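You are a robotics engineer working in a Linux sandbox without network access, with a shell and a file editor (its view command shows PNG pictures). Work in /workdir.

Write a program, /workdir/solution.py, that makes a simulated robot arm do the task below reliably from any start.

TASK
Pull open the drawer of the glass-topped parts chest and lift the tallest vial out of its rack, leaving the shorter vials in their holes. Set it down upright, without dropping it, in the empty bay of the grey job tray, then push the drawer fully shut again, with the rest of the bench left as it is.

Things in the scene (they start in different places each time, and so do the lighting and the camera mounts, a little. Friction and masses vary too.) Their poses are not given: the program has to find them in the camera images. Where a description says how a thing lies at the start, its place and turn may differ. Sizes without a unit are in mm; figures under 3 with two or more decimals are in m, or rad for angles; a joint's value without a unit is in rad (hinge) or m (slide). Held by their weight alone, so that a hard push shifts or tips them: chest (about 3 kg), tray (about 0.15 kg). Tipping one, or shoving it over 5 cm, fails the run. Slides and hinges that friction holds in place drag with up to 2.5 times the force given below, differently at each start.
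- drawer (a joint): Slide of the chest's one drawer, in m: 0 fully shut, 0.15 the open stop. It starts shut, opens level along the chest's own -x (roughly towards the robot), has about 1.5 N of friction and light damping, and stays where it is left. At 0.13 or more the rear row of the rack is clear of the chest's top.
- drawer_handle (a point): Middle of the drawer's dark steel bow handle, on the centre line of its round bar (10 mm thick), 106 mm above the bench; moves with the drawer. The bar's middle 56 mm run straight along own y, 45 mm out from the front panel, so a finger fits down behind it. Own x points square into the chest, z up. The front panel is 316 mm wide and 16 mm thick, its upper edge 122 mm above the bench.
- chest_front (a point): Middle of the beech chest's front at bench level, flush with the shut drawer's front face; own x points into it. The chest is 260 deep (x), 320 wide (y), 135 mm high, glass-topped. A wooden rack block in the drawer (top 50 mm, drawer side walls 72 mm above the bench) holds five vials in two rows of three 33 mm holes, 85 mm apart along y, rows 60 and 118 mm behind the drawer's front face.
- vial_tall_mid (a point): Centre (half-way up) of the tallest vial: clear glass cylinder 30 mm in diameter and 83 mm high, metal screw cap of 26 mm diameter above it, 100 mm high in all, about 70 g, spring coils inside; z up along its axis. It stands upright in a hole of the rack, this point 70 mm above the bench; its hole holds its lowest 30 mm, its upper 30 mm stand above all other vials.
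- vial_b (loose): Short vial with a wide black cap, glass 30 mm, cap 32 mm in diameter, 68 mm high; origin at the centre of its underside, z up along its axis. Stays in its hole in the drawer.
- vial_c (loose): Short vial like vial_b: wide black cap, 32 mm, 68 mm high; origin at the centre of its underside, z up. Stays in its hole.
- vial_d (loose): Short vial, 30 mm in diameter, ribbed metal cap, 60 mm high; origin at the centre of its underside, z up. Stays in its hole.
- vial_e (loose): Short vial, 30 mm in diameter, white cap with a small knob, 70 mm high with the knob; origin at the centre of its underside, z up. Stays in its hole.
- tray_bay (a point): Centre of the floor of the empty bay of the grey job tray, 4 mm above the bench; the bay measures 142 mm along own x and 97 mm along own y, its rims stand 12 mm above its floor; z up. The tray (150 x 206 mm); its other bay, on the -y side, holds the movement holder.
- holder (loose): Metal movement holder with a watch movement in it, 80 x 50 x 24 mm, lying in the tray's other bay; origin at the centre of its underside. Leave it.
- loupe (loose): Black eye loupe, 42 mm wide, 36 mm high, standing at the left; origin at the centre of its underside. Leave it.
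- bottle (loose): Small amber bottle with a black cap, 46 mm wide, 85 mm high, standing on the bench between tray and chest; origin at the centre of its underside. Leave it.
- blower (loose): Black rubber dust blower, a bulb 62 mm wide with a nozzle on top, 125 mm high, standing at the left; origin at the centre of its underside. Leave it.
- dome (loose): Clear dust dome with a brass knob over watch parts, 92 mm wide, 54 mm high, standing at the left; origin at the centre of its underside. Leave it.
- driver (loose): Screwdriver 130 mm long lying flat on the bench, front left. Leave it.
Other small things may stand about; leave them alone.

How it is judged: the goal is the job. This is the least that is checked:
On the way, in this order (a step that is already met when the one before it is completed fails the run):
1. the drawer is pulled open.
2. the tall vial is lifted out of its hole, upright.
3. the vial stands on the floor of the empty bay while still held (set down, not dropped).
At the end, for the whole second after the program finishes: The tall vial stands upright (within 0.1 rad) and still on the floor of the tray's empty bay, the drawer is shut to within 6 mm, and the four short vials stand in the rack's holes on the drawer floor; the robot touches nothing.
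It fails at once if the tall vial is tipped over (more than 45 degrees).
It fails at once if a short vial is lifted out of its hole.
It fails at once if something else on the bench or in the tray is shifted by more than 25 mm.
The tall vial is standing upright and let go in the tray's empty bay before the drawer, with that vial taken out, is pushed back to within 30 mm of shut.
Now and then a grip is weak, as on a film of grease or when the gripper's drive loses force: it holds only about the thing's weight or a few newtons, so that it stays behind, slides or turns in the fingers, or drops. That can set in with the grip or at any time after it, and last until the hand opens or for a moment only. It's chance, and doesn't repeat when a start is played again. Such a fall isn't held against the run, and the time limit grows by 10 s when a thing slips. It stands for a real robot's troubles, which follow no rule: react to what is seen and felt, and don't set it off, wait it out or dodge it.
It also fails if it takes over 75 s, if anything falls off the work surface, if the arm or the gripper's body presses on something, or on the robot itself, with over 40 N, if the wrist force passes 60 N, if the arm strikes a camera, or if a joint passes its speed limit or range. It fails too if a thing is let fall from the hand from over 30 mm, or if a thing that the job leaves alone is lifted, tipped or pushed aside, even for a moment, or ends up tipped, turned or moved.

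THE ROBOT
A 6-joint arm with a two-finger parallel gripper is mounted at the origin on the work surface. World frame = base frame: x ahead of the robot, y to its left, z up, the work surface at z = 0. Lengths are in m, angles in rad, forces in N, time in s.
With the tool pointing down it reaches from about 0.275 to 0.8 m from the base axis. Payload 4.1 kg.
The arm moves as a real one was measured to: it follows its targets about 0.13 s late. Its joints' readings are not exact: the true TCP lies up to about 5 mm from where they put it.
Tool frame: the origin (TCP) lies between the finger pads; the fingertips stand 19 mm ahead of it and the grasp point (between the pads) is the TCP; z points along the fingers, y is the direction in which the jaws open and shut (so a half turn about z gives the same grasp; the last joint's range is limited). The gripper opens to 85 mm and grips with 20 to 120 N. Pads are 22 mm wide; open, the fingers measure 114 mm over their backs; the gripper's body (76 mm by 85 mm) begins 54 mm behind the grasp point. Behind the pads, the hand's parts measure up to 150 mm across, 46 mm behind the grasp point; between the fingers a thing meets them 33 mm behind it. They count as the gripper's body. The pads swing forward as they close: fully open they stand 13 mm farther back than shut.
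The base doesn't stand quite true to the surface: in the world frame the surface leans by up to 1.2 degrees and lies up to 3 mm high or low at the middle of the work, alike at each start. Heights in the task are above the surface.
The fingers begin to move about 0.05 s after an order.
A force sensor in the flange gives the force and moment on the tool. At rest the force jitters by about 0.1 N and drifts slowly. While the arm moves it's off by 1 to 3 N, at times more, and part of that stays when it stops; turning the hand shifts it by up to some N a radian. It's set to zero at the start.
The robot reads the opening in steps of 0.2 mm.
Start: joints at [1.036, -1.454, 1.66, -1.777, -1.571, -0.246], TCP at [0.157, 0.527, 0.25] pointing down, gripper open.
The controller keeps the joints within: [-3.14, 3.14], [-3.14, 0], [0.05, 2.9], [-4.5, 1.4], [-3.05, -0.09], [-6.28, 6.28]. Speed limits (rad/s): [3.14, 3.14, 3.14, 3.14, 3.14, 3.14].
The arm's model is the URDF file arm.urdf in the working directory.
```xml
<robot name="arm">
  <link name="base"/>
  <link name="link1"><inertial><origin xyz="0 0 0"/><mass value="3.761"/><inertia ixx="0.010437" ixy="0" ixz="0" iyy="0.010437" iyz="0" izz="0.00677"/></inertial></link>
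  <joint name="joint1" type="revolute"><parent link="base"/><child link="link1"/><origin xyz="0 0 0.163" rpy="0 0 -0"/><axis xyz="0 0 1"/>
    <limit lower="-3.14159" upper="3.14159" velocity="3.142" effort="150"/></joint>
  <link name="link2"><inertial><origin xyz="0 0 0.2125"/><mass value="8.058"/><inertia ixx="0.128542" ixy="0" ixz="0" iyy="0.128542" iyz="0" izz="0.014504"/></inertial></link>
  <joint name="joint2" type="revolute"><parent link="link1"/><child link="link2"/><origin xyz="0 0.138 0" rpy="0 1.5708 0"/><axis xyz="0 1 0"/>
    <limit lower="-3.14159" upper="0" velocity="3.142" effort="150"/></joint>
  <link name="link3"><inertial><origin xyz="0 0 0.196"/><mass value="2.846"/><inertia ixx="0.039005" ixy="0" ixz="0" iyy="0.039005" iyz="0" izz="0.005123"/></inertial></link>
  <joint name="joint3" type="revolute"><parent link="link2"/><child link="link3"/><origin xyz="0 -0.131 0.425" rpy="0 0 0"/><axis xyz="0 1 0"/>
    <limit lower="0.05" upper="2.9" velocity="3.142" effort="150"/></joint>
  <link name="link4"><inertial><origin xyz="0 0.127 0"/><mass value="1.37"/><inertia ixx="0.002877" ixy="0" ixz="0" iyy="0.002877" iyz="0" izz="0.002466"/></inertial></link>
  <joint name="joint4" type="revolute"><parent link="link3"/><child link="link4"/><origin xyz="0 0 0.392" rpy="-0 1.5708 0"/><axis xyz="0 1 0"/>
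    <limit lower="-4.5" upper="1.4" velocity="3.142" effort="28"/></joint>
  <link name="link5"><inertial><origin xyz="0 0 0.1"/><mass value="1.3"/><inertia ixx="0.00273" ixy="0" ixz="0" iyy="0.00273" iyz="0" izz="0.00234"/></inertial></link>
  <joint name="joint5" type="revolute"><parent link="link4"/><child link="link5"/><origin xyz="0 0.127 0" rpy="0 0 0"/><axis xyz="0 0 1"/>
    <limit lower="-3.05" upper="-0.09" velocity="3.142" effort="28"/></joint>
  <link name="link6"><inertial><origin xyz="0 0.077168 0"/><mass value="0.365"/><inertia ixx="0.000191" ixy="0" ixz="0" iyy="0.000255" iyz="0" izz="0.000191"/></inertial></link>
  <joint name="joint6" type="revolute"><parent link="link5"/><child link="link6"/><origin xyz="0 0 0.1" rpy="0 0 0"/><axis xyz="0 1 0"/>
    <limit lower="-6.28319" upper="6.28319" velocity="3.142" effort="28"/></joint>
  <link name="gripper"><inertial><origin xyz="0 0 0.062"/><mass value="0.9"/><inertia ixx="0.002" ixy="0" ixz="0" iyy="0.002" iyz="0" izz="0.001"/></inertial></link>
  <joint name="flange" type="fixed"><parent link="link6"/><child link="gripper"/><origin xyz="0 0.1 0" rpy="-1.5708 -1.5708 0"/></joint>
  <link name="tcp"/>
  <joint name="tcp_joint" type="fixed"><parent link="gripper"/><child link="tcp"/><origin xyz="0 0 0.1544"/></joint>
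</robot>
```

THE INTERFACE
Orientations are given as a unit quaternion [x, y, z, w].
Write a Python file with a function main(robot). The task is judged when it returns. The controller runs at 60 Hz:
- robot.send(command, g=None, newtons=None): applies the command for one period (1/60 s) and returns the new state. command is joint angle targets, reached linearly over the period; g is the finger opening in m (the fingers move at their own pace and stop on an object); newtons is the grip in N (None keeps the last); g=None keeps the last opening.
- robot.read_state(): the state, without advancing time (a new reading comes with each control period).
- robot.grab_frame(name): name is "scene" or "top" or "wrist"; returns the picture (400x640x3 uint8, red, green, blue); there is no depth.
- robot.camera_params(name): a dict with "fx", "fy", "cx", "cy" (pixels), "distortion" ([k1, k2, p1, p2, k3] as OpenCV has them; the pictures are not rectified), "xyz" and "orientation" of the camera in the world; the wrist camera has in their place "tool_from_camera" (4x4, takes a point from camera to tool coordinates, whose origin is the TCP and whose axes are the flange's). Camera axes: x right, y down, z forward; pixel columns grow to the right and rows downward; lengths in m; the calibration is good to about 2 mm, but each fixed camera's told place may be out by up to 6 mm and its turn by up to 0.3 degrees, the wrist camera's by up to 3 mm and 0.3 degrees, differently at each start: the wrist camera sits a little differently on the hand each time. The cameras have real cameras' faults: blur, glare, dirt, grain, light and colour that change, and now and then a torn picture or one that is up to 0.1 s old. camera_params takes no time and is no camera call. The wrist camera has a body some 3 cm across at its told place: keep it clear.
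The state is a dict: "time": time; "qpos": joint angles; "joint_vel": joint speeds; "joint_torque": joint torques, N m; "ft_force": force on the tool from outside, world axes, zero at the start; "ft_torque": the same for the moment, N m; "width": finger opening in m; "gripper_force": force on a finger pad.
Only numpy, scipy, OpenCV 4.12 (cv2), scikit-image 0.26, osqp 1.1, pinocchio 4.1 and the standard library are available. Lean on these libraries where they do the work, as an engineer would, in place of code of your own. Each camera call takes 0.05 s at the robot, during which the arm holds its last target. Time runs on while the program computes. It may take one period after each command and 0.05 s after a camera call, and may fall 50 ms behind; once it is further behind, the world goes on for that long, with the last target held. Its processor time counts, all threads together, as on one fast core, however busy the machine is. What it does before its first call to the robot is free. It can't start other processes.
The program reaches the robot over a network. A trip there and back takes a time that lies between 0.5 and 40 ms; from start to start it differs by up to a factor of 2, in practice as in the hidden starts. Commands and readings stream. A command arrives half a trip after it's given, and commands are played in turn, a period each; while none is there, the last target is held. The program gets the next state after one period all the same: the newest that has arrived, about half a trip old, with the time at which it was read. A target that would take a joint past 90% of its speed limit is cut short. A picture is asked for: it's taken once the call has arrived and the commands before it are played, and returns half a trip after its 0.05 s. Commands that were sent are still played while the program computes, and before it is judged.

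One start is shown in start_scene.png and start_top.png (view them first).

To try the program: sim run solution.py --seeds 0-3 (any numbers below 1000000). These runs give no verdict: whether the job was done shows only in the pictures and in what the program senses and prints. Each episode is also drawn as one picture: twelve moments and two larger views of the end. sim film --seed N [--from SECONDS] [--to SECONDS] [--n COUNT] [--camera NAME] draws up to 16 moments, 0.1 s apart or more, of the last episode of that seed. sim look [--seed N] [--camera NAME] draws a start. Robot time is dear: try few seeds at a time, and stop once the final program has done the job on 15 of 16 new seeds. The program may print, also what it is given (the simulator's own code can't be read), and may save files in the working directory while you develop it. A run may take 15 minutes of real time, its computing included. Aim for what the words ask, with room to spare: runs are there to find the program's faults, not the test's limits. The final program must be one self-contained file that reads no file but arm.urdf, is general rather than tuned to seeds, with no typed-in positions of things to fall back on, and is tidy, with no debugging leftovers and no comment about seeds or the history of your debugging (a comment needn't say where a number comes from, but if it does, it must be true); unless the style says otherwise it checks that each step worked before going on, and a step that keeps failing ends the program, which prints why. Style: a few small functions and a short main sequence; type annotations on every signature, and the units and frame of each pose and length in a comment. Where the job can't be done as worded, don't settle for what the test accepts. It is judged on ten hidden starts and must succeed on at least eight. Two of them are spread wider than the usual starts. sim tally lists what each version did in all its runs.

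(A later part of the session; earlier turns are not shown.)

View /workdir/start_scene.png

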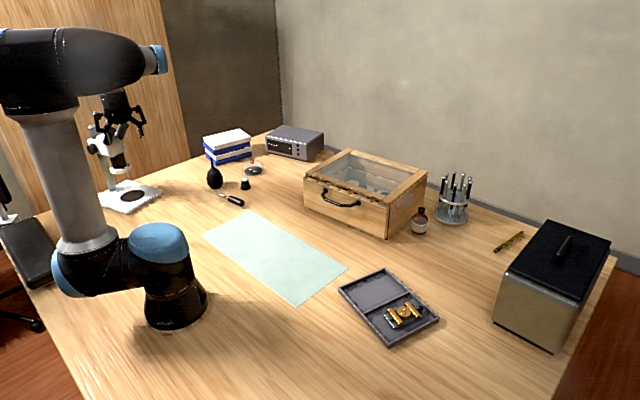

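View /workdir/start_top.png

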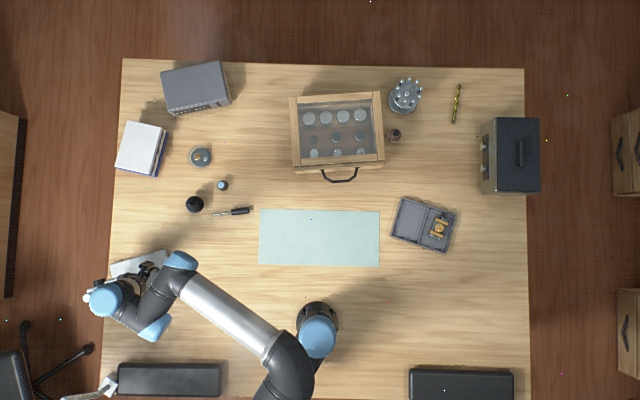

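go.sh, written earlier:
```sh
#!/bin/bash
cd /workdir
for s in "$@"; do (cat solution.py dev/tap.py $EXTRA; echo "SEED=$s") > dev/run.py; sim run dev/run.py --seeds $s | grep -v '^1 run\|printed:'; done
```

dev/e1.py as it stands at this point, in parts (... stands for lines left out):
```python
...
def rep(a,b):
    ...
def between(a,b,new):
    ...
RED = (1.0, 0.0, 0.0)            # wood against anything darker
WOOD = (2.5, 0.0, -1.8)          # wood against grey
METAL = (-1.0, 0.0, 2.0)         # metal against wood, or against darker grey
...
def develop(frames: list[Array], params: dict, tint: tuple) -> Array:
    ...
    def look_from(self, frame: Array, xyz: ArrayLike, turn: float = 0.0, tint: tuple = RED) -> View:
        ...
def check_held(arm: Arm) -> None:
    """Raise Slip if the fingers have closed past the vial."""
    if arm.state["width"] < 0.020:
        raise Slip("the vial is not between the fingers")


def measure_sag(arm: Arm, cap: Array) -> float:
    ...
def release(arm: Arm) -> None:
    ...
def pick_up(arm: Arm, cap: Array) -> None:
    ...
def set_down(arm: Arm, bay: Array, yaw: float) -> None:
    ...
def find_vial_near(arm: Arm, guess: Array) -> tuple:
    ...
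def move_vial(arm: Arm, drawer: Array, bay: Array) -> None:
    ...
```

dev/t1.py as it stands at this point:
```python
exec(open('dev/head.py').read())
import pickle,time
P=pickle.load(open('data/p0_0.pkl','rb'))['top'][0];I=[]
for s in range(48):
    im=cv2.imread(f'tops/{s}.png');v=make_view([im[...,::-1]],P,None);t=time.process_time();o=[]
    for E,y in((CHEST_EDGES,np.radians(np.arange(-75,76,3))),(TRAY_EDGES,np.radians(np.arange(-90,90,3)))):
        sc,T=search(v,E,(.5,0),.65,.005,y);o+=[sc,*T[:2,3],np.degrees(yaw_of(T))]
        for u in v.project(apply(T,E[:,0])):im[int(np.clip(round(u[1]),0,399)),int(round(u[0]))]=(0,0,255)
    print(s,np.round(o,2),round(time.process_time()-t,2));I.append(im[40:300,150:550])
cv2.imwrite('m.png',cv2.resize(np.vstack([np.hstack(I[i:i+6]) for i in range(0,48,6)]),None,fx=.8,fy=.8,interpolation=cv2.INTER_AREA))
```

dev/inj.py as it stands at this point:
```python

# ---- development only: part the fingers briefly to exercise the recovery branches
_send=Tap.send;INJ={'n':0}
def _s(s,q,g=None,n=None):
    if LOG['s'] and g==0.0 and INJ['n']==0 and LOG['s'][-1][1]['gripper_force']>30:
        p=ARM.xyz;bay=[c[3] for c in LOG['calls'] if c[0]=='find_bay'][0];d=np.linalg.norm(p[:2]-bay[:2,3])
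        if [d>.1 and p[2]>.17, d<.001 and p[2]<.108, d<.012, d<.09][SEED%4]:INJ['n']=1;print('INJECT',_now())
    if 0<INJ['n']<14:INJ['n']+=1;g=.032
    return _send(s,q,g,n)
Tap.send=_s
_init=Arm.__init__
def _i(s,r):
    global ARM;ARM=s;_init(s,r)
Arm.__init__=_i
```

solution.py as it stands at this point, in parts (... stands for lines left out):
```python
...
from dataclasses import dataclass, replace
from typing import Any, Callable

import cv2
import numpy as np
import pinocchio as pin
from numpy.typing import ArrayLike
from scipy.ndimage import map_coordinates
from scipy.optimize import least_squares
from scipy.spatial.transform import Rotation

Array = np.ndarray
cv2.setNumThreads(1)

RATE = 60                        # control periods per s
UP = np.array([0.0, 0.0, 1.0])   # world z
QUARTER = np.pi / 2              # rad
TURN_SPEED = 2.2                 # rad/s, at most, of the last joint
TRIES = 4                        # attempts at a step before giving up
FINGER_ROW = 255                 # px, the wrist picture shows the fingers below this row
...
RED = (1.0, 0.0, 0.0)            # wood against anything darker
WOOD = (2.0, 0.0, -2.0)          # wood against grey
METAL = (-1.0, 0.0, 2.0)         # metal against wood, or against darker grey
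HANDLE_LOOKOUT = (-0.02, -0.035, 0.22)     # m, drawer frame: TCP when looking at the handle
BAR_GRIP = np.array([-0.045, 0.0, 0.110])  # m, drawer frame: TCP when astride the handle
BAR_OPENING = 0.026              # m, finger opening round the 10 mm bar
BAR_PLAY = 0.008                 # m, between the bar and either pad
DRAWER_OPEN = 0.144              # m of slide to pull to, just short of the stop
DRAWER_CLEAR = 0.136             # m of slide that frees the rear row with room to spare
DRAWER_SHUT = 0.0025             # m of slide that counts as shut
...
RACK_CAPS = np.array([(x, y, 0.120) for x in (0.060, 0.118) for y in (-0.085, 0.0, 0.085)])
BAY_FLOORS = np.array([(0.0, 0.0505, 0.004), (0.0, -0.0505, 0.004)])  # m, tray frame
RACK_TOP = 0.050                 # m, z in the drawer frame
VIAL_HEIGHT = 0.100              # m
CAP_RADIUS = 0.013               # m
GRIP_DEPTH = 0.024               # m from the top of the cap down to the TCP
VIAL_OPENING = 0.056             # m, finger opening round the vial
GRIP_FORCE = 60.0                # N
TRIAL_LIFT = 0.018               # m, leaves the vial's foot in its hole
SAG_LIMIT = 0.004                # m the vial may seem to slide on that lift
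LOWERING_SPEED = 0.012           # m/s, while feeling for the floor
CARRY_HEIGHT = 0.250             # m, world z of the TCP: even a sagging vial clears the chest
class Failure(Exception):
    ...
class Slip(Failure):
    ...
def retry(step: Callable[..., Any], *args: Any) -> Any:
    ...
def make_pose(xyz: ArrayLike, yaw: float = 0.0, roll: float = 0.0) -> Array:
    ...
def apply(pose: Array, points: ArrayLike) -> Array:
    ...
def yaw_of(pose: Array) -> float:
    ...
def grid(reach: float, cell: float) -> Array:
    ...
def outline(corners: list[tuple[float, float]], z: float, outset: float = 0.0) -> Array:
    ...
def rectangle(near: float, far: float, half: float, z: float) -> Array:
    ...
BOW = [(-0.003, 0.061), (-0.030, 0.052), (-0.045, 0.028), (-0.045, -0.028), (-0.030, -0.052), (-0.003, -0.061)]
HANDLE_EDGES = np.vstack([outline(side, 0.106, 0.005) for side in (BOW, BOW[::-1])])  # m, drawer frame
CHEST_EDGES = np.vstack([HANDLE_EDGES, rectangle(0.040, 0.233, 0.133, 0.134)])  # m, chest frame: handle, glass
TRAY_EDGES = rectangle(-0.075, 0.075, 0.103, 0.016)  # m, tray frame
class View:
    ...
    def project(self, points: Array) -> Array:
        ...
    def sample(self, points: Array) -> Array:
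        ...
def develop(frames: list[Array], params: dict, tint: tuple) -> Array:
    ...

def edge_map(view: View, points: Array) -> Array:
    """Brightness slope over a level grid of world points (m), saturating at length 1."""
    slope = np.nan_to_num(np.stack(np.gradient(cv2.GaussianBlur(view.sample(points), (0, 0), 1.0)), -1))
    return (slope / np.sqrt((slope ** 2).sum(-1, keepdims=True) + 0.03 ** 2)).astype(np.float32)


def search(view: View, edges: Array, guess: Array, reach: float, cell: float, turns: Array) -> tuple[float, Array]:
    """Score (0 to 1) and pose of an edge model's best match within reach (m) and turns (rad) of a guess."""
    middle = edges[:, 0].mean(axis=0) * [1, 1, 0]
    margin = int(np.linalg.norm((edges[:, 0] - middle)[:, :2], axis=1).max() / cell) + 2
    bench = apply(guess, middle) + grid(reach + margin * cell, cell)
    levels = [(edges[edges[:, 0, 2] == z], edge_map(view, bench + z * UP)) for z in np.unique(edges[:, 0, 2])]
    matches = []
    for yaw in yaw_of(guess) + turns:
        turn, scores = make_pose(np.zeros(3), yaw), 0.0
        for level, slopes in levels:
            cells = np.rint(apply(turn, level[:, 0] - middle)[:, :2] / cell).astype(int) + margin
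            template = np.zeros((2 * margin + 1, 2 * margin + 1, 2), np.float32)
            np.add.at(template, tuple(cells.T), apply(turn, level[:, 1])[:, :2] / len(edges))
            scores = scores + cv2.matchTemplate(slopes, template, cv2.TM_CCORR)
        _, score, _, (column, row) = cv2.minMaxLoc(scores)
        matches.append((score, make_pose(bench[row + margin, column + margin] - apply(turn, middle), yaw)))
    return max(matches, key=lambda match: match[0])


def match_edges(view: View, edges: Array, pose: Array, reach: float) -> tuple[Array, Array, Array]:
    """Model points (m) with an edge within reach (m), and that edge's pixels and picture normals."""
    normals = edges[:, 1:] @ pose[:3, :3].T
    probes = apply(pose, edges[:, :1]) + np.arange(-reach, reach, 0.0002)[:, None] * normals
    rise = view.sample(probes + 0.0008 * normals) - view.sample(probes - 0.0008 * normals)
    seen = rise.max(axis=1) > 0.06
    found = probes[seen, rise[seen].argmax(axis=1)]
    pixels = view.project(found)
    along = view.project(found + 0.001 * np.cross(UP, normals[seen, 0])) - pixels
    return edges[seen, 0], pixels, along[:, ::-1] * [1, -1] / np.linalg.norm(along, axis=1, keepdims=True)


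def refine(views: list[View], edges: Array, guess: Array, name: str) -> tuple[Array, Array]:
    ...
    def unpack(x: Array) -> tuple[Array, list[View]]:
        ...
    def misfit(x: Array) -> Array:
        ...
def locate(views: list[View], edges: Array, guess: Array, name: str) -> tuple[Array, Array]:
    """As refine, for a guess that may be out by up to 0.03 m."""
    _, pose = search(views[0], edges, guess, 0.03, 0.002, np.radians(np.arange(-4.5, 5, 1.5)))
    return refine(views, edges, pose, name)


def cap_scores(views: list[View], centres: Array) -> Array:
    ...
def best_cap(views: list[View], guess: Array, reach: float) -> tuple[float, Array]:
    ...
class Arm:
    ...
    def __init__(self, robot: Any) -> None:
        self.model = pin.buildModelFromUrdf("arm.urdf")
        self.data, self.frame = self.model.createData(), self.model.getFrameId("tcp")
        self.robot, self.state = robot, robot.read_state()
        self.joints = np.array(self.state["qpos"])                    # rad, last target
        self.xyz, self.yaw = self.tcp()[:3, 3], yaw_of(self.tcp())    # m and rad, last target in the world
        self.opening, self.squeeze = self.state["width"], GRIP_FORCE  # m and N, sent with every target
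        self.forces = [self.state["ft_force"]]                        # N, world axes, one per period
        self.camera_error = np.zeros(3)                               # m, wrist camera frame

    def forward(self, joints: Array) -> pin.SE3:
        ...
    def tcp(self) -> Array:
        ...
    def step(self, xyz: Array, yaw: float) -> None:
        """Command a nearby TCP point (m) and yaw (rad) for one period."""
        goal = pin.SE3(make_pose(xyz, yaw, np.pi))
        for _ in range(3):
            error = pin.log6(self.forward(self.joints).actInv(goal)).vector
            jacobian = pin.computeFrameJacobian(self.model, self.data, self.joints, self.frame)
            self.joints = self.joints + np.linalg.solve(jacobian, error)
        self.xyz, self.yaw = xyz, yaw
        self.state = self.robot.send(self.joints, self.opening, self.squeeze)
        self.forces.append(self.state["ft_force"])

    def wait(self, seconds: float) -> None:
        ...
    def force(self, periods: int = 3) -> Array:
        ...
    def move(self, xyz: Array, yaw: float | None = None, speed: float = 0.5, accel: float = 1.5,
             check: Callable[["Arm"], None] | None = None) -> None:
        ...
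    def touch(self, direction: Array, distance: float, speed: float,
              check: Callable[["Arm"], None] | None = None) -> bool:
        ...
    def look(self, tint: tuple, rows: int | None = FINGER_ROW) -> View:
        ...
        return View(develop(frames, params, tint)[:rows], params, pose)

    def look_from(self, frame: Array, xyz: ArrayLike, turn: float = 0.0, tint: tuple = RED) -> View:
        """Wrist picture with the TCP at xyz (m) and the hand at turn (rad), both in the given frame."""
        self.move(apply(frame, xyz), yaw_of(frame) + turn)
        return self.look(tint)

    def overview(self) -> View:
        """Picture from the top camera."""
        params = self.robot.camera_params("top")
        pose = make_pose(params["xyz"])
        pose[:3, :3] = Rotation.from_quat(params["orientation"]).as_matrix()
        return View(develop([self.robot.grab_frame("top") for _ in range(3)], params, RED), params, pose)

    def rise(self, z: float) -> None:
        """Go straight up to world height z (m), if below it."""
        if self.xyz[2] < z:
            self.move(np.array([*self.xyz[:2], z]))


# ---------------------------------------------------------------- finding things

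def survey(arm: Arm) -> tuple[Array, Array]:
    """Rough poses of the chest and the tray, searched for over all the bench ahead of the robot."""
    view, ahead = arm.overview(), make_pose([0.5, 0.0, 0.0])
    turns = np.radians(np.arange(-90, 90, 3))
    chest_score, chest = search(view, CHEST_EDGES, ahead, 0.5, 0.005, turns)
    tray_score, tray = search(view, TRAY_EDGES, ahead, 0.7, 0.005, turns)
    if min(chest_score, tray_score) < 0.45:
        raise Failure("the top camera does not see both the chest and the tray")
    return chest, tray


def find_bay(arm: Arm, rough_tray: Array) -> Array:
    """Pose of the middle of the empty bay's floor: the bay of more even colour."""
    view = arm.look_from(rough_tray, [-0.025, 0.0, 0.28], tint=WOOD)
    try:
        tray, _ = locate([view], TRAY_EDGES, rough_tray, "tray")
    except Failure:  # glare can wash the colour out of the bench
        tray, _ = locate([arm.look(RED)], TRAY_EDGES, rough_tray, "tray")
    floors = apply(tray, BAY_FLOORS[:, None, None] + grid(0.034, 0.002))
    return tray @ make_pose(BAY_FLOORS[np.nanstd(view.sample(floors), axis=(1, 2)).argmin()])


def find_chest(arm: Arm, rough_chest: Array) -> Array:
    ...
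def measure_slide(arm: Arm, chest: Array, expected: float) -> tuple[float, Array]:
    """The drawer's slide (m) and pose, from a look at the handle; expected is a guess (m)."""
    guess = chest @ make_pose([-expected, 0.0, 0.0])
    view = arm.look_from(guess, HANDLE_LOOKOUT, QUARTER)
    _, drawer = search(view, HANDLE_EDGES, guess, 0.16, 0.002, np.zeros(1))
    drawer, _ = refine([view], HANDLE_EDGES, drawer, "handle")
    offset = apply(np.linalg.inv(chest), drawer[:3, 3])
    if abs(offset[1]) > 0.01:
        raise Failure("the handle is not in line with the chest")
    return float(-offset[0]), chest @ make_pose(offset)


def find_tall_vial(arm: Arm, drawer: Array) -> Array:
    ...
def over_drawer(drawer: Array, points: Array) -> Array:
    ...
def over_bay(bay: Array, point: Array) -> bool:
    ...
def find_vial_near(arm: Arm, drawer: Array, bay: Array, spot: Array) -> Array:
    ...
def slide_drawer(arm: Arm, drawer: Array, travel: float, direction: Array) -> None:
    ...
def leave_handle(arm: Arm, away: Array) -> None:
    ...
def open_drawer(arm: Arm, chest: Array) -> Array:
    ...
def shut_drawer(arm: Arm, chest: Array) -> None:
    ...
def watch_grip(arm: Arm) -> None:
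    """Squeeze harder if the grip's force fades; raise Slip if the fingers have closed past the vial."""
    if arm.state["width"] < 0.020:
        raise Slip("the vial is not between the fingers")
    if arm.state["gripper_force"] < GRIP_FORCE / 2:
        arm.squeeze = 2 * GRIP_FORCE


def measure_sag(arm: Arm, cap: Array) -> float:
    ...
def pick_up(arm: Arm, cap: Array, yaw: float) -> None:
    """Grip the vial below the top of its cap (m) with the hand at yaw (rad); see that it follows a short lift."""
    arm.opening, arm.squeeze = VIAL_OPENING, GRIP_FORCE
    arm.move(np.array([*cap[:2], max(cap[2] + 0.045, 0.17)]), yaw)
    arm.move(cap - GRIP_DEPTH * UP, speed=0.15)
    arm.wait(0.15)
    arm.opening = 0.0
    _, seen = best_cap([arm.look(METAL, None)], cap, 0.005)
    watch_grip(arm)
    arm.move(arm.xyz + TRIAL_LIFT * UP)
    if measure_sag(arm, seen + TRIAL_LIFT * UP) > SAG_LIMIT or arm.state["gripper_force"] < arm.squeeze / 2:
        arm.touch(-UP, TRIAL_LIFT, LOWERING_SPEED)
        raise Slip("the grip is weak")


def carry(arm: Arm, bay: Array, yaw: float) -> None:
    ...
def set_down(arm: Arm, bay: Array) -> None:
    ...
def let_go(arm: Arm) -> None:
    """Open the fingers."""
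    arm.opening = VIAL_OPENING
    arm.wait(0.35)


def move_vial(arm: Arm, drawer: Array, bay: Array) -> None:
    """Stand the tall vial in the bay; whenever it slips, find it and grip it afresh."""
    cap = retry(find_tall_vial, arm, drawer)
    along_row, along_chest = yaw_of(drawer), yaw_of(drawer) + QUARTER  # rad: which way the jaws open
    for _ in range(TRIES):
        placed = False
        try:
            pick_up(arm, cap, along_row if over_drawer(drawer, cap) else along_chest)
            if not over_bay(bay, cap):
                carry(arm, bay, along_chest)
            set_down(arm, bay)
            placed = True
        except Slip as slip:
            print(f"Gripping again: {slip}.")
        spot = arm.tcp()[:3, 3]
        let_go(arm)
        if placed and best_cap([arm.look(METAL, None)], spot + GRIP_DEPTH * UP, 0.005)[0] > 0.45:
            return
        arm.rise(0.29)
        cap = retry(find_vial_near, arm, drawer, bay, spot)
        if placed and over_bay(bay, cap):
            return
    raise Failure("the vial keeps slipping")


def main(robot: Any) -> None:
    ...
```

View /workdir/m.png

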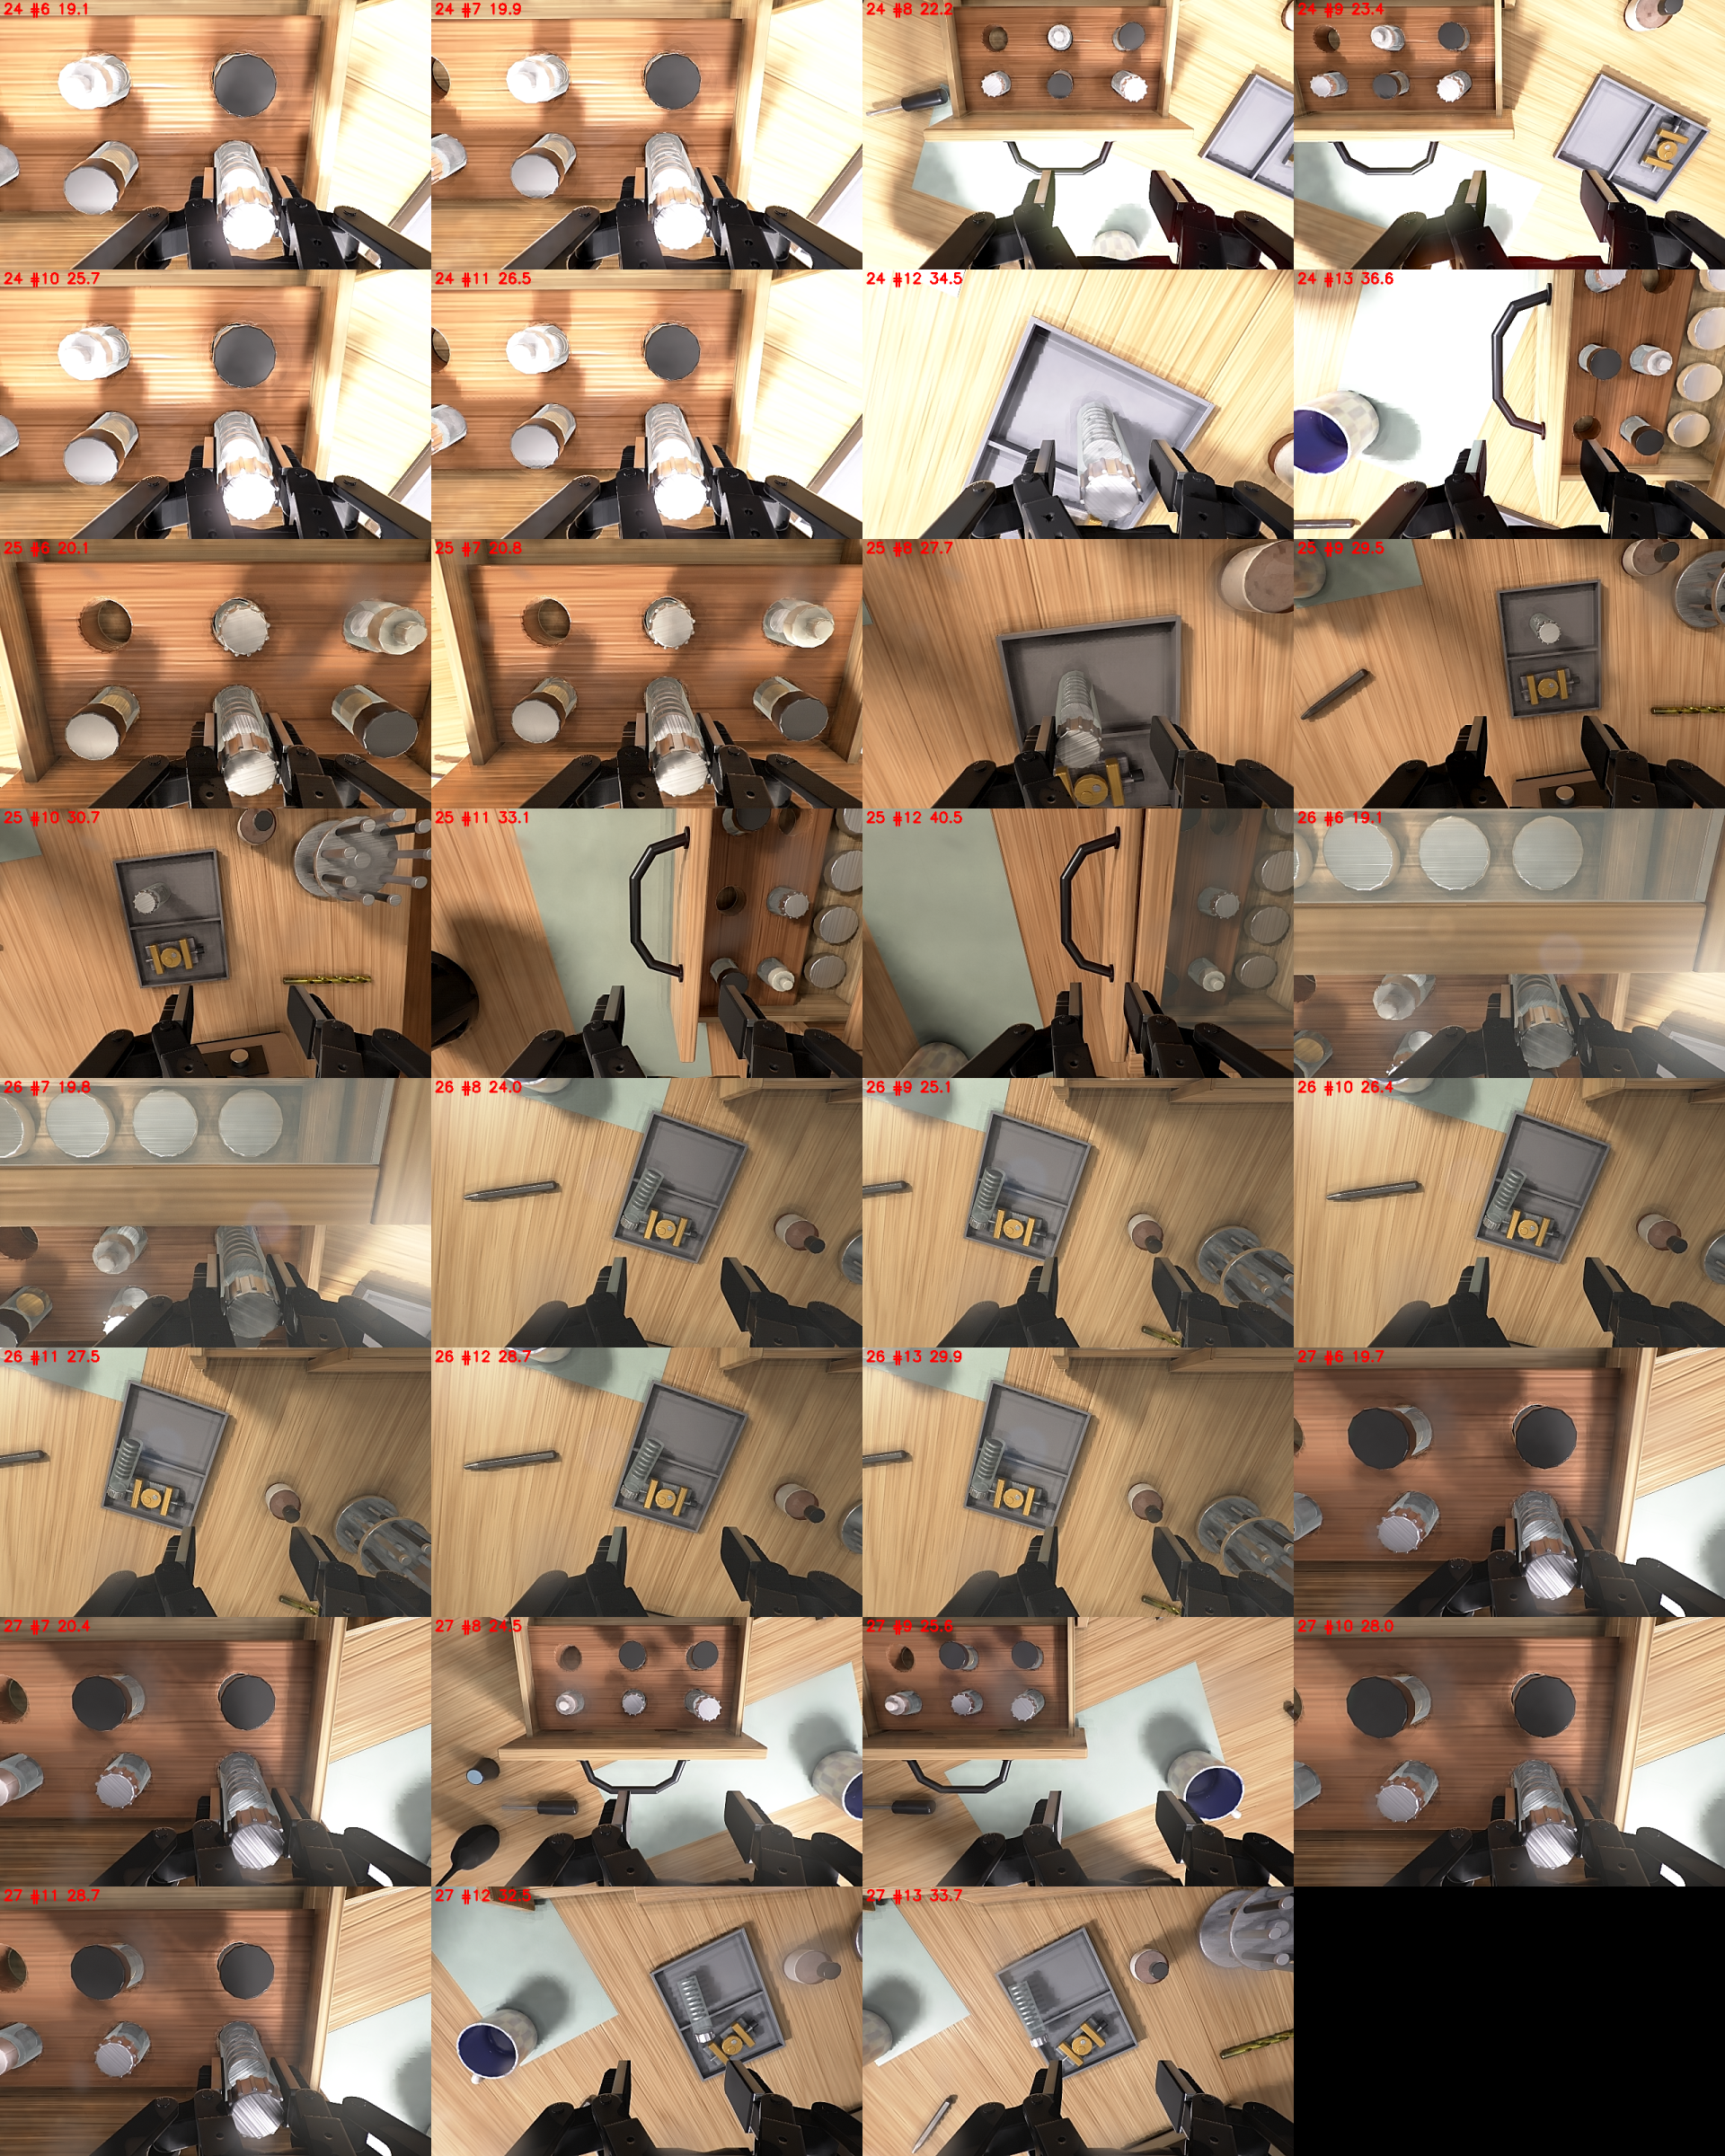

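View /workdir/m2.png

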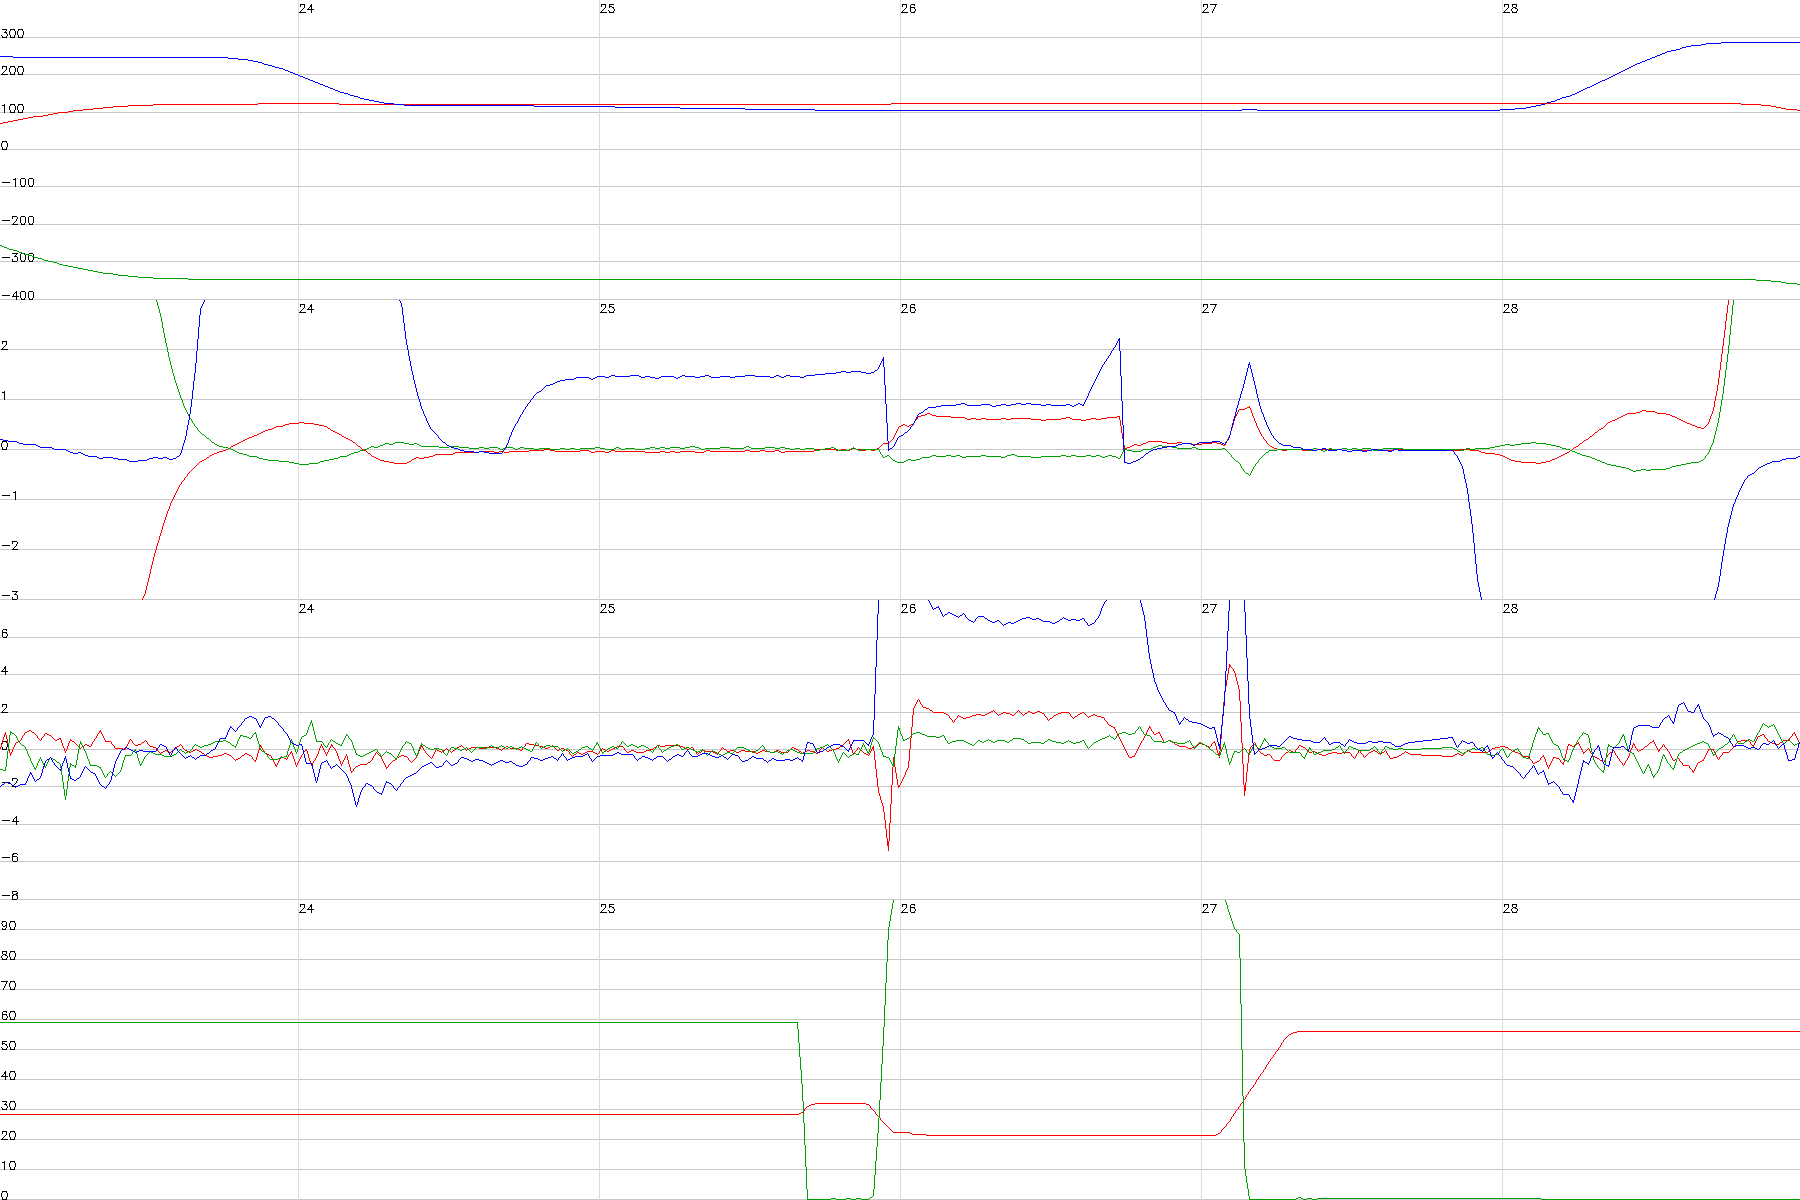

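```bash
cd /workdir; head -7 dev/e1.py > dev/e3.py; cat >> dev/e3.py <<'E'
rep("Squeeze harder if the grip's force fades; raise Slip","Raise Slip")
rep('''    if arm.state["gripper_force"] < GRIP_FORCE / 2:
        arm.squeeze = 2 * GRIP_FORCE
''','')
rep("arm.opening, arm.squeeze = VIAL_OPENING, GRIP_FORCE","arm.opening = VIAL_OPENING")
rep("arm.squeeze / 2","GRIP_FORCE / 2")
rep('self.opening, self.squeeze = self.state["width"], GRIP_FORCE  # m and N, sent','self.opening = self.state["width"]                            # m, sent')
rep("self.opening, self.squeeze)","self.opening, GRIP_FORCE)")
rep('print(f"Gripping again: {slip}.")','print(f"Slip: {slip}.")')
rep("# rad: which way the jaws open","# rad, hand yaws named for how the jaws open")
open('solution.py','w').write(s)
E
python3 dev/e3.py; sed -i 's/d<.001 and p\[2\]<.108/d<.001 and p[2]<.124/; s/INJ\[.n.\]<14/INJ["n"]<10/' dev/inj.py; EXTRA=dev/inj.py dev/go.sh 29
for s in $(seq 100 199); do p=$(sim look --seed $s --camera top | awk '{print $2}'); mv $p tops/$s.png; done
cat > dev/t1.py <<'E'
import sys;sys.path.insert(0,'.')
from solution import *
import pickle
np.set_printoptions(suppress=True,precision=2,linewidth=190)
P=pickle.load(open('data/p0_0.pkl','rb'))['top'][0];T=make_pose(P['xyz']);T[:3,:3]=Rotation.from_quat(P['orientation']).as_matrix();O=[]
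for s in range(100,200):
    v=View(develop([cv2.imread(f'tops/{s}.png')[...,::-1]],P,RED),P,T);o=[]
    for E,r in((CHEST_EDGES,.5),(TRAY_EDGES,.7)):
        sc,X=search(v,E,make_pose([.5,0,0]),r,.005,np.radians(np.arange(-90,90,3)));o+=[sc,*X[:2,3],np.degrees(yaw_of(X))]
    O.append(o)
O=np.array(O);print(np.sort(O,0)[[0,1,2,50,-3,-2,-1]]);print(O.argmin(0)+100,O.argmax(0)+100)
E
python3 dev/t1.py
```

```text
seed 29: ran (40.46 s, 1.33 s of it while the program computed)
  peaks (forces smoothed over 0.04 s; joint_speed as a share of its limit): {'wrist_N': 10.19, 'joint_speed': 0.67}
    6.5 find_chest [499.2  -8.9   3.3] -20.4deg [-0.2 -2.7 -0.2]
    12.2 measure_slide 0.1433 | [365.   41.4   4. ] -20.4deg 
    14.3 find_bay [ 400.9 -367.8    4.9] -7.5deg 
    0.97 0.16 0.30 0.45 0.29 0.15 17.9 find_tall_vial [391.4 -58.9 124. ] 
    1.00 20.7 measure_sag 0.0000 
    INJECT 23.9667
    24.8 touch True 
    25.6 touch True 
    0.09 0.87 29.2 find_vial_near [ 405.4 -373.3  102.9] 
    31.5 measure_slide 0.1434 | [364.9  41.5   3.8] -20.4deg 
    37.4 touch True 
    39.0 measure_slide 0.0002 | [499.   -8.9   2.6] -20.4deg 
    Done: the tall vial stands in the tray and the drawer is shut.
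seed 29 drawn, picture: /workdir/pics/film_23_29.png
[[  0.74   0.47  -0.05 -36.     0.74   0.32  -0.7  -90.  ]
 [  0.75   0.47  -0.05 -33.     0.77   0.32  -0.7  -90.  ]
 [  0.78   0.48  -0.04 -30.     0.78   0.34  -0.69 -90.  ]
 [  0.89   0.53   0.06  -3.     0.91   0.48  -0.35  -3.  ]
 [  0.95   0.61   0.15  30.     0.96   0.61  -0.24  15.  ]
 [  0.95   0.61   0.17  30.     0.96   0.62  -0.24  15.  ]
 [  0.95   0.61   0.17  30.     0.97   0.62  -0.24  18.  ]]
[150 111 113 154 150 127 154 138] [120 175 134 128 166 198 146 188]
```

```bash
cd /workdir; cat > dev/p3.py <<'E'
import pickle,os
def main(robot):
    d={n:(robot.camera_params(n),[robot.grab_frame(n) for _ in range(3)]) for n in ("scene","top")}
    pickle.dump(d,open(f'two/{len(os.listdir("two")):03d}.pkl','wb'))
E
cat > dev/t4.py <<'E'
import sys;sys.path.insert(0,'.')
from solution import *
import pickle
np.set_printoptions(suppress=True,precision=2,linewidth=190)
P=pickle.load(open('data/p0_0.pkl','rb'))['top'][0];T=make_pose(P['xyz']);T[:3,:3]=Rotation.from_quat(P['orientation']).as_matrix();O=[]
for s in [*range(48),*range(100,200)]:
    v=View(develop([cv2.imread(f'tops/{s}.png')[...,::-1]],P,RED),P,T);Y=np.radians(np.arange(-60,61,3))
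    sc,X=search(v,TRAY_EDGES,make_pose([.5,-.35,0]),.2,.005,Y)
    u=v.project(X[:3,3]).astype(int);v.image[u[1]-35:u[1]+35,u[0]-40:u[0]+40]=np.nan
    f,F=search(v,TRAY_EDGES,make_pose([.5,0,0]),.7,.005,Y);g,_=search(v,TRAY_EDGES,make_pose([.5,0,0]),.7,.005,np.radians([87,90,93]))
    O.append([s,sc,f,*F[:2,3],np.degrees(yaw_of(F)),g])
O=np.array(O);print(O[np.argsort(O[:,1]-O[:,2])[:8]]);print(O[np.argsort(O[:,1]-O[:,6])[:10]])
E
python3 dev/t4.py
```

```text
[[154.     0.74   0.76   0.6   -0.05  54.     0.82]
 [118.     0.77   0.71  -0.16  -0.6    0.     0.56]
 [  0.     0.87   0.79   0.55  -0.68   0.     0.77]
 [ 27.     0.82   0.74  -0.14   0.6    0.     0.64]
 [150.     0.74   0.65   0.54  -0.69   0.     0.53]
 [139.     0.82   0.72   0.53  -0.68   0.     0.8 ]
 [136.     0.78   0.68   0.57  -0.68   0.     0.64]
 [ 46.     0.86   0.76  -0.16  -0.56   0.     0.61]]
[[154.     0.74   0.76   0.6   -0.05  54.     0.82]
 [138.     0.79   0.64   0.08   0.63  60.     0.84]
 [168.     0.76   0.65   0.06   0.64  60.     0.8 ]
 [139.     0.82   0.72   0.53  -0.68   0.     0.8 ]
 [ 20.     0.89   0.73  -0.17  -0.54   0.     0.86]
 [160.     0.86   0.65  -0.15   0.62  -3.     0.82]
 [121.     0.86   0.67   0.54  -0.67   0.     0.82]
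 [146.     0.8    0.66   0.54  -0.67   0.     0.76]
 [123.     0.85   0.67   0.56  -0.67   0.     0.81]
 [130.     0.86   0.71   0.53  -0.66   0.     0.8 ]]
```

```bash
cd /workdir; mkdir -p two; for s in 154 118 0 27 150 139 136 138 168 20 11 37 45 9; do sim run dev/p3.py --seeds $s >/dev/null; done
head -7 dev/e1.py > dev/e4.py; cat >> dev/e4.py <<'E'
rep("from scipy.spatial.transform import Rotation\n","from scipy.spatial.transform import Rotation\nfrom skimage.feature import peak_local_max\n")
between("def search(","def match_edges",'''def edge_template(edges: Array, pose: Array, cell: float, margin: int) -> Array:
    """The posed model's normals, drawn into cells of size cell (m) up to margin cells from the origin."""
    cells = np.rint(apply(pose, edges[:, 0])[:, :2] / cell).astype(int) + margin
    template = np.zeros((2 * margin + 1, 2 * margin + 1, 2), np.float32)
    np.add.at(template, tuple(cells.T), edges[:, 1] @ pose[:2, :3].T)
    return template


def search(view: View, edges: Array, guess: Array, reach: float, cell: float,
           turns: Array) -> list[tuple[float, Array]]:
    """Scores (0 to 1) and poses, best first, of an edge model within reach (m) and turns (rad) of a guess."""
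    middle = edges[:, 0].mean(axis=0) * [1, 1, 0]
    margin = int(np.linalg.norm((edges[:, 0] - middle)[:, :2], axis=1).max() / cell) + 2
    bench = apply(guess, middle) + grid(reach + margin * cell, cell)
    levels = [(edges[edges[:, 0, 2] == z], edge_map(view, bench + z * UP)) for z in np.unique(edges[:, 0, 2])]
    turned = [make_pose(np.zeros(3), yaw) @ make_pose(-middle) for yaw in yaw_of(guess) + turns]
    scores = np.array([sum(cv2.matchTemplate(slopes, edge_template(level, pose, cell, margin), cv2.TM_CCORR)
                           for level, slopes in levels) for pose in turned]) / len(edges)
    peaks = peak_local_max(scores.max(axis=0), min_distance=20, threshold_abs=-1, exclude_border=False, num_peaks=8)
    return [(float(scores[:, i, j].max()), make_pose(bench[i, j]) @ turned[scores[:, i, j].argmax()])
            for i, j in peaks] or [(0.0, guess)]


''')
rep("np.radians(np.arange(-4.5, 5, 1.5)))","np.radians(np.arange(-4.5, 5, 1.5)))[0]")
rep("0.16, 0.002, np.zeros(1))","0.16, 0.002, np.zeros(1))[0]")
rep('''def overview(self) -> View:
        """Picture from the top camera."""
        params = self.robot.camera_params("top")''','''def overview(self, camera: str) -> View:
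        """Picture from one of the fixed cameras."""
        params = self.robot.camera_params(camera)''')
rep('grab_frame("top")','grab_frame(camera)')
between("def survey(","def find_bay",'''def side_score(view: View, tray: Array) -> float:
    """How well (0 to 1) a slanting view shows the tray's outline at about this pose."""
    edges, eye = TRAY_EDGES.copy(), apply(np.linalg.inv(tray), view.pose[:3, 3])
    facing = ((eye - edges[:, 0]) * edges[:, 1]).sum(axis=1) > 0
    edges[facing, 0, 2] = 0.0  # a wall that faces the camera meets the bench at its foot
    return search(view, edges, tray, 0.025, 0.005, np.radians([-3, 0, 3]))[0][0]


def survey(arm: Arm) -> tuple[Array, Array]:
    """Rough poses of the chest and the tray; the second camera tells the tray from taller dark boxes."""
    top, side = arm.overview("top"), arm.overview("scene")
    workspace = make_pose([0.5, 0.0, 0.0])  # m, world: middle of the area searched
    turns = np.radians(np.arange(-90, 90, 3))
    chest_score, chest = search(top, CHEST_EDGES, workspace, 0.5, 0.005, turns)[0]
    trays = [((score + side_score(side, pose)) / 2, pose)
             for score, pose in search(top, TRAY_EDGES, workspace, 0.7, 0.005, turns)]
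    tray_score, tray = max(trays, key=lambda match: match[0])
    if min(chest_score, tray_score) < 0.45:
        raise Failure("the fixed cameras do not see both the chest and the tray")
    return chest, tray


''')
open('solution.py','w').write(s)
E
python3 dev/e4.py
cat > dev/t5.py <<'E'
import sys;sys.path.insert(0,'.')
from solution import *
import pickle,glob,time
np.set_printoptions(suppress=True,precision=2,linewidth=190)
class R:
    def camera_params(s,n):return d[n][0]
    def grab_frame(s,n):s.i=getattr(s,'i',0)+1;return d[n][1][s.i%3]
a=Arm.__new__(Arm);a.robot=R();Y=np.radians(np.arange(-90,90,3))
for f in sorted(glob.glob('two/*')):
    d=pickle.load(open(f,'rb'));top,side=a.overview('top'),a.overview('scene');w=replace(top,image=develop(d['top'][1],top.params,WOOD))
    def brass(p):
        return abs(np.subtract(*np.nanmean(w.sample(apply(p,BAY_FLOORS[:,None,None]+grid(.02,.004)+.015*UP)),axis=(1,2))))
    C=np.array([[s,side_score(side,p),brass(p),*p[:2,3]] for s,p in search(top,TRAY_EDGES,make_pose([.5,0,0]),.7,.005,Y)]);C=C[np.argsort(-C[:,:2].sum(1))]
    print(f,*C[:3],'chest',np.array([m[0] for m in search(top,CHEST_EDGES,make_pose([.5,0,0]),.5,.005,Y)[:2]]))
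E
python3 dev/t5.py
```

```text
two/000.pkl [ 0.77  0.2   0.03  0.47 -0.21] [0.52 0.35 0.26 0.41 0.45] [0.55 0.31 0.04 0.68 0.39] chest [0.83 0.38]
two/001.pkl [ 0.81  0.12  0.02  0.35 -0.52] [ 0.61  0.28  0.81  0.55 -0.83] [ 0.63  0.18  0.1   0.57 -0.09] chest [0.84 0.31]
two/002.pkl [ 0.89  0.06  0.    0.42 -0.53] [ 0.7   0.21  0.01  0.57 -0.25] [ 0.79  0.1   0.    0.42 -0.82] chest [0.93 0.39]
two/003.pkl [ 0.71  0.33  0.   -0.31  0.29] [ 0.75  0.17  0.01 -0.31  0.43] [ 0.82  0.09  0.    0.42 -0.43] chest [0.88 0.39]
two/004.pkl [ 0.86  0.14  0.    0.41 -0.54] [ 0.64  0.21  0.01  0.53 -0.12] [ 0.52  0.32   nan -0.31  0.29] chest [0.8  0.34]
two/005.pkl [0.71 0.39 0.52 0.61 0.03] [ 0.81  0.26  0.    0.28 -0.42] [ 0.72  0.29   nan -0.31  0.29] chest [0.93 0.38]
two/006.pkl [ 0.67  0.52  0.36  0.56 -0.18] [ 0.69  0.26  0.   -0.32  0.3 ] [ 0.68  0.26  0.61  0.5  -0.29] chest [0.93 0.36]
two/007.pkl [ 0.65  0.31  0.01 -0.07  0.47] [ 0.76  0.13  0.04  0.29 -0.56] [ 0.67  0.13  0.81  0.46 -0.79] chest [0.94 0.34]
two/008.pkl [ 0.65  0.28  0.1  -0.08  0.47] [ 0.76  0.06  0.07  0.29 -0.49] [ 0.54  0.23  0.73  0.55 -0.83] chest [0.88 0.47]
two/009.pkl [ 0.68  0.34   nan -0.32  0.29] [ 0.89  0.09  0.    0.43 -0.47] [ 0.69  0.09  0.05  0.42 -0.83] chest [0.86 0.42]
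two/010.pkl [ 0.87  0.07  0.02  0.28 -0.48] [ 0.55  0.37  0.37  0.56 -0.12] [ 0.54  0.27  0.53  0.55 -0.83] chest [0.86 0.32]
two/011.pkl [ 0.68  0.41  0.38  0.53 -0.06] [ 0.86  0.1   0.    0.25 -0.42] [ 0.68  0.24  0.01  0.5  -0.18] chest [0.91 0.37]
two/012.pkl [ 0.65  0.31  0.01 -0.07  0.47] [ 0.61  0.34  0.06  0.9  -0.5 ] [ 0.78  0.11  0.03  0.26 -0.47] chest [0.94 0.43]
two/013.pkl [ 0.9   0.1   0.08  0.47 -0.55] [ 0.59  0.23  1.    0.56 -0.83] [ 0.61  0.2   0.05 -0.03  0.48] chest [0.83 0.44]
/workdir/dev/t5.py:12: RuntimeWarning: Mean of empty slice
  return abs(np.subtract(*np.nanmean(w.sample(apply(p,BAY_FLOORS[:,None,None]+grid(.02,.004)+.015*UP)),axis=(1,2))))
```

```bash
cd /workdir; head -7 dev/e1.py > dev/e5.py; cat >> dev/e5.py <<'E'
rep("    return [(float(scores[:, i, j].max()), make_pose(bench[i, j])","    places = bench[margin:-margin, margin:-margin]\n    return [(float(scores[:, i, j].max()), make_pose(places[i, j])")
open('solution.py','w').write(s)
E
python3 dev/e5.py; python3 dev/t5.py 2>&1
```

```text
two/000.pkl [ 0.73  0.97  0.83  0.4  -0.41] [ 0.68  0.65  0.3   0.55 -0.68] [0.52 0.43 0.22 0.55 0.58] chest [0.83 0.38]
two/001.pkl [ 0.81  0.84  0.68  0.48 -0.39] [ 0.64  0.43  0.14  0.56 -0.69] [0.6  0.2  0.26 0.07 0.62] chest [0.84 0.31]
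two/002.pkl [ 0.89  0.97  0.82  0.56 -0.39] [ 0.79  0.51  0.19  0.56 -0.69] [0.53 0.52 0.47 0.1  0.04] chest [0.93 0.39]
two/003.pkl [ 0.82  0.89  0.84  0.56 -0.29] [ 0.7   0.47  0.19  0.56 -0.7 ] [ 0.75  0.33  0.01 -0.18  0.57] chest [0.88 0.39]
two/004.pkl [ 0.86  0.95  0.43  0.55 -0.41] [ 0.65  0.54  0.09  0.55 -0.69] [0.64 0.47 0.19 0.67 0.01] chest [0.8  0.34]
two/005.pkl [ 0.81  0.96  0.68  0.41 -0.28] [ 0.71  0.55  0.28  0.56 -0.69] [0.75 0.44 0.2  0.73 0.04] chest [0.93 0.38]
two/006.pkl [ 0.79  0.97  0.88  0.41 -0.35] [ 0.68  0.43  0.16  0.64 -0.15] [ 0.68  0.37  0.01 -0.18  0.58] chest [0.93 0.36]
two/007.pkl [ 0.76  0.96  0.68  0.42 -0.42] [ 0.67  0.53  0.06  0.59 -0.65] [0.65 0.38 0.08 0.07 0.6 ] chest [0.94 0.34]
two/008.pkl [ 0.76  0.97  0.6   0.42 -0.36] [0.65 0.27 0.06 0.05 0.6 ] [ 0.55  0.35  0.32 -0.03  0.01] chest [0.88 0.47]
two/009.pkl [ 0.89  0.98  0.85  0.56 -0.34] [0.64 0.62 0.36 0.06 0.03] [ 0.69  0.54  0.15  0.56 -0.7 ] chest [0.86 0.42]
two/010.pkl [ 0.87  0.98  0.49  0.41 -0.34] [ 0.63  0.5   0.17  0.55 -0.69] [0.53 0.43 0.   0.84 0.49] chest [0.86 0.32]
two/011.pkl [ 0.86  0.98  0.8   0.39 -0.29] [ 0.62  0.54  0.29  0.56 -0.7 ] [ 0.68  0.29  0.28  0.64 -0.04] chest [0.91 0.37]
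two/012.pkl [ 0.78  0.98  0.85  0.39 -0.33] [ 0.61  0.42  0.29  0.56 -0.7 ] [ 0.7   0.33  0.07  0.7  -0.03] chest [0.94 0.43]
two/013.pkl [ 0.9   0.93  0.62  0.6  -0.41] [ 0.65  0.43  0.19  0.57 -0.69] [ 0.57  0.43  0.13 -0.03  0.02] chest [0.83 0.44]
```

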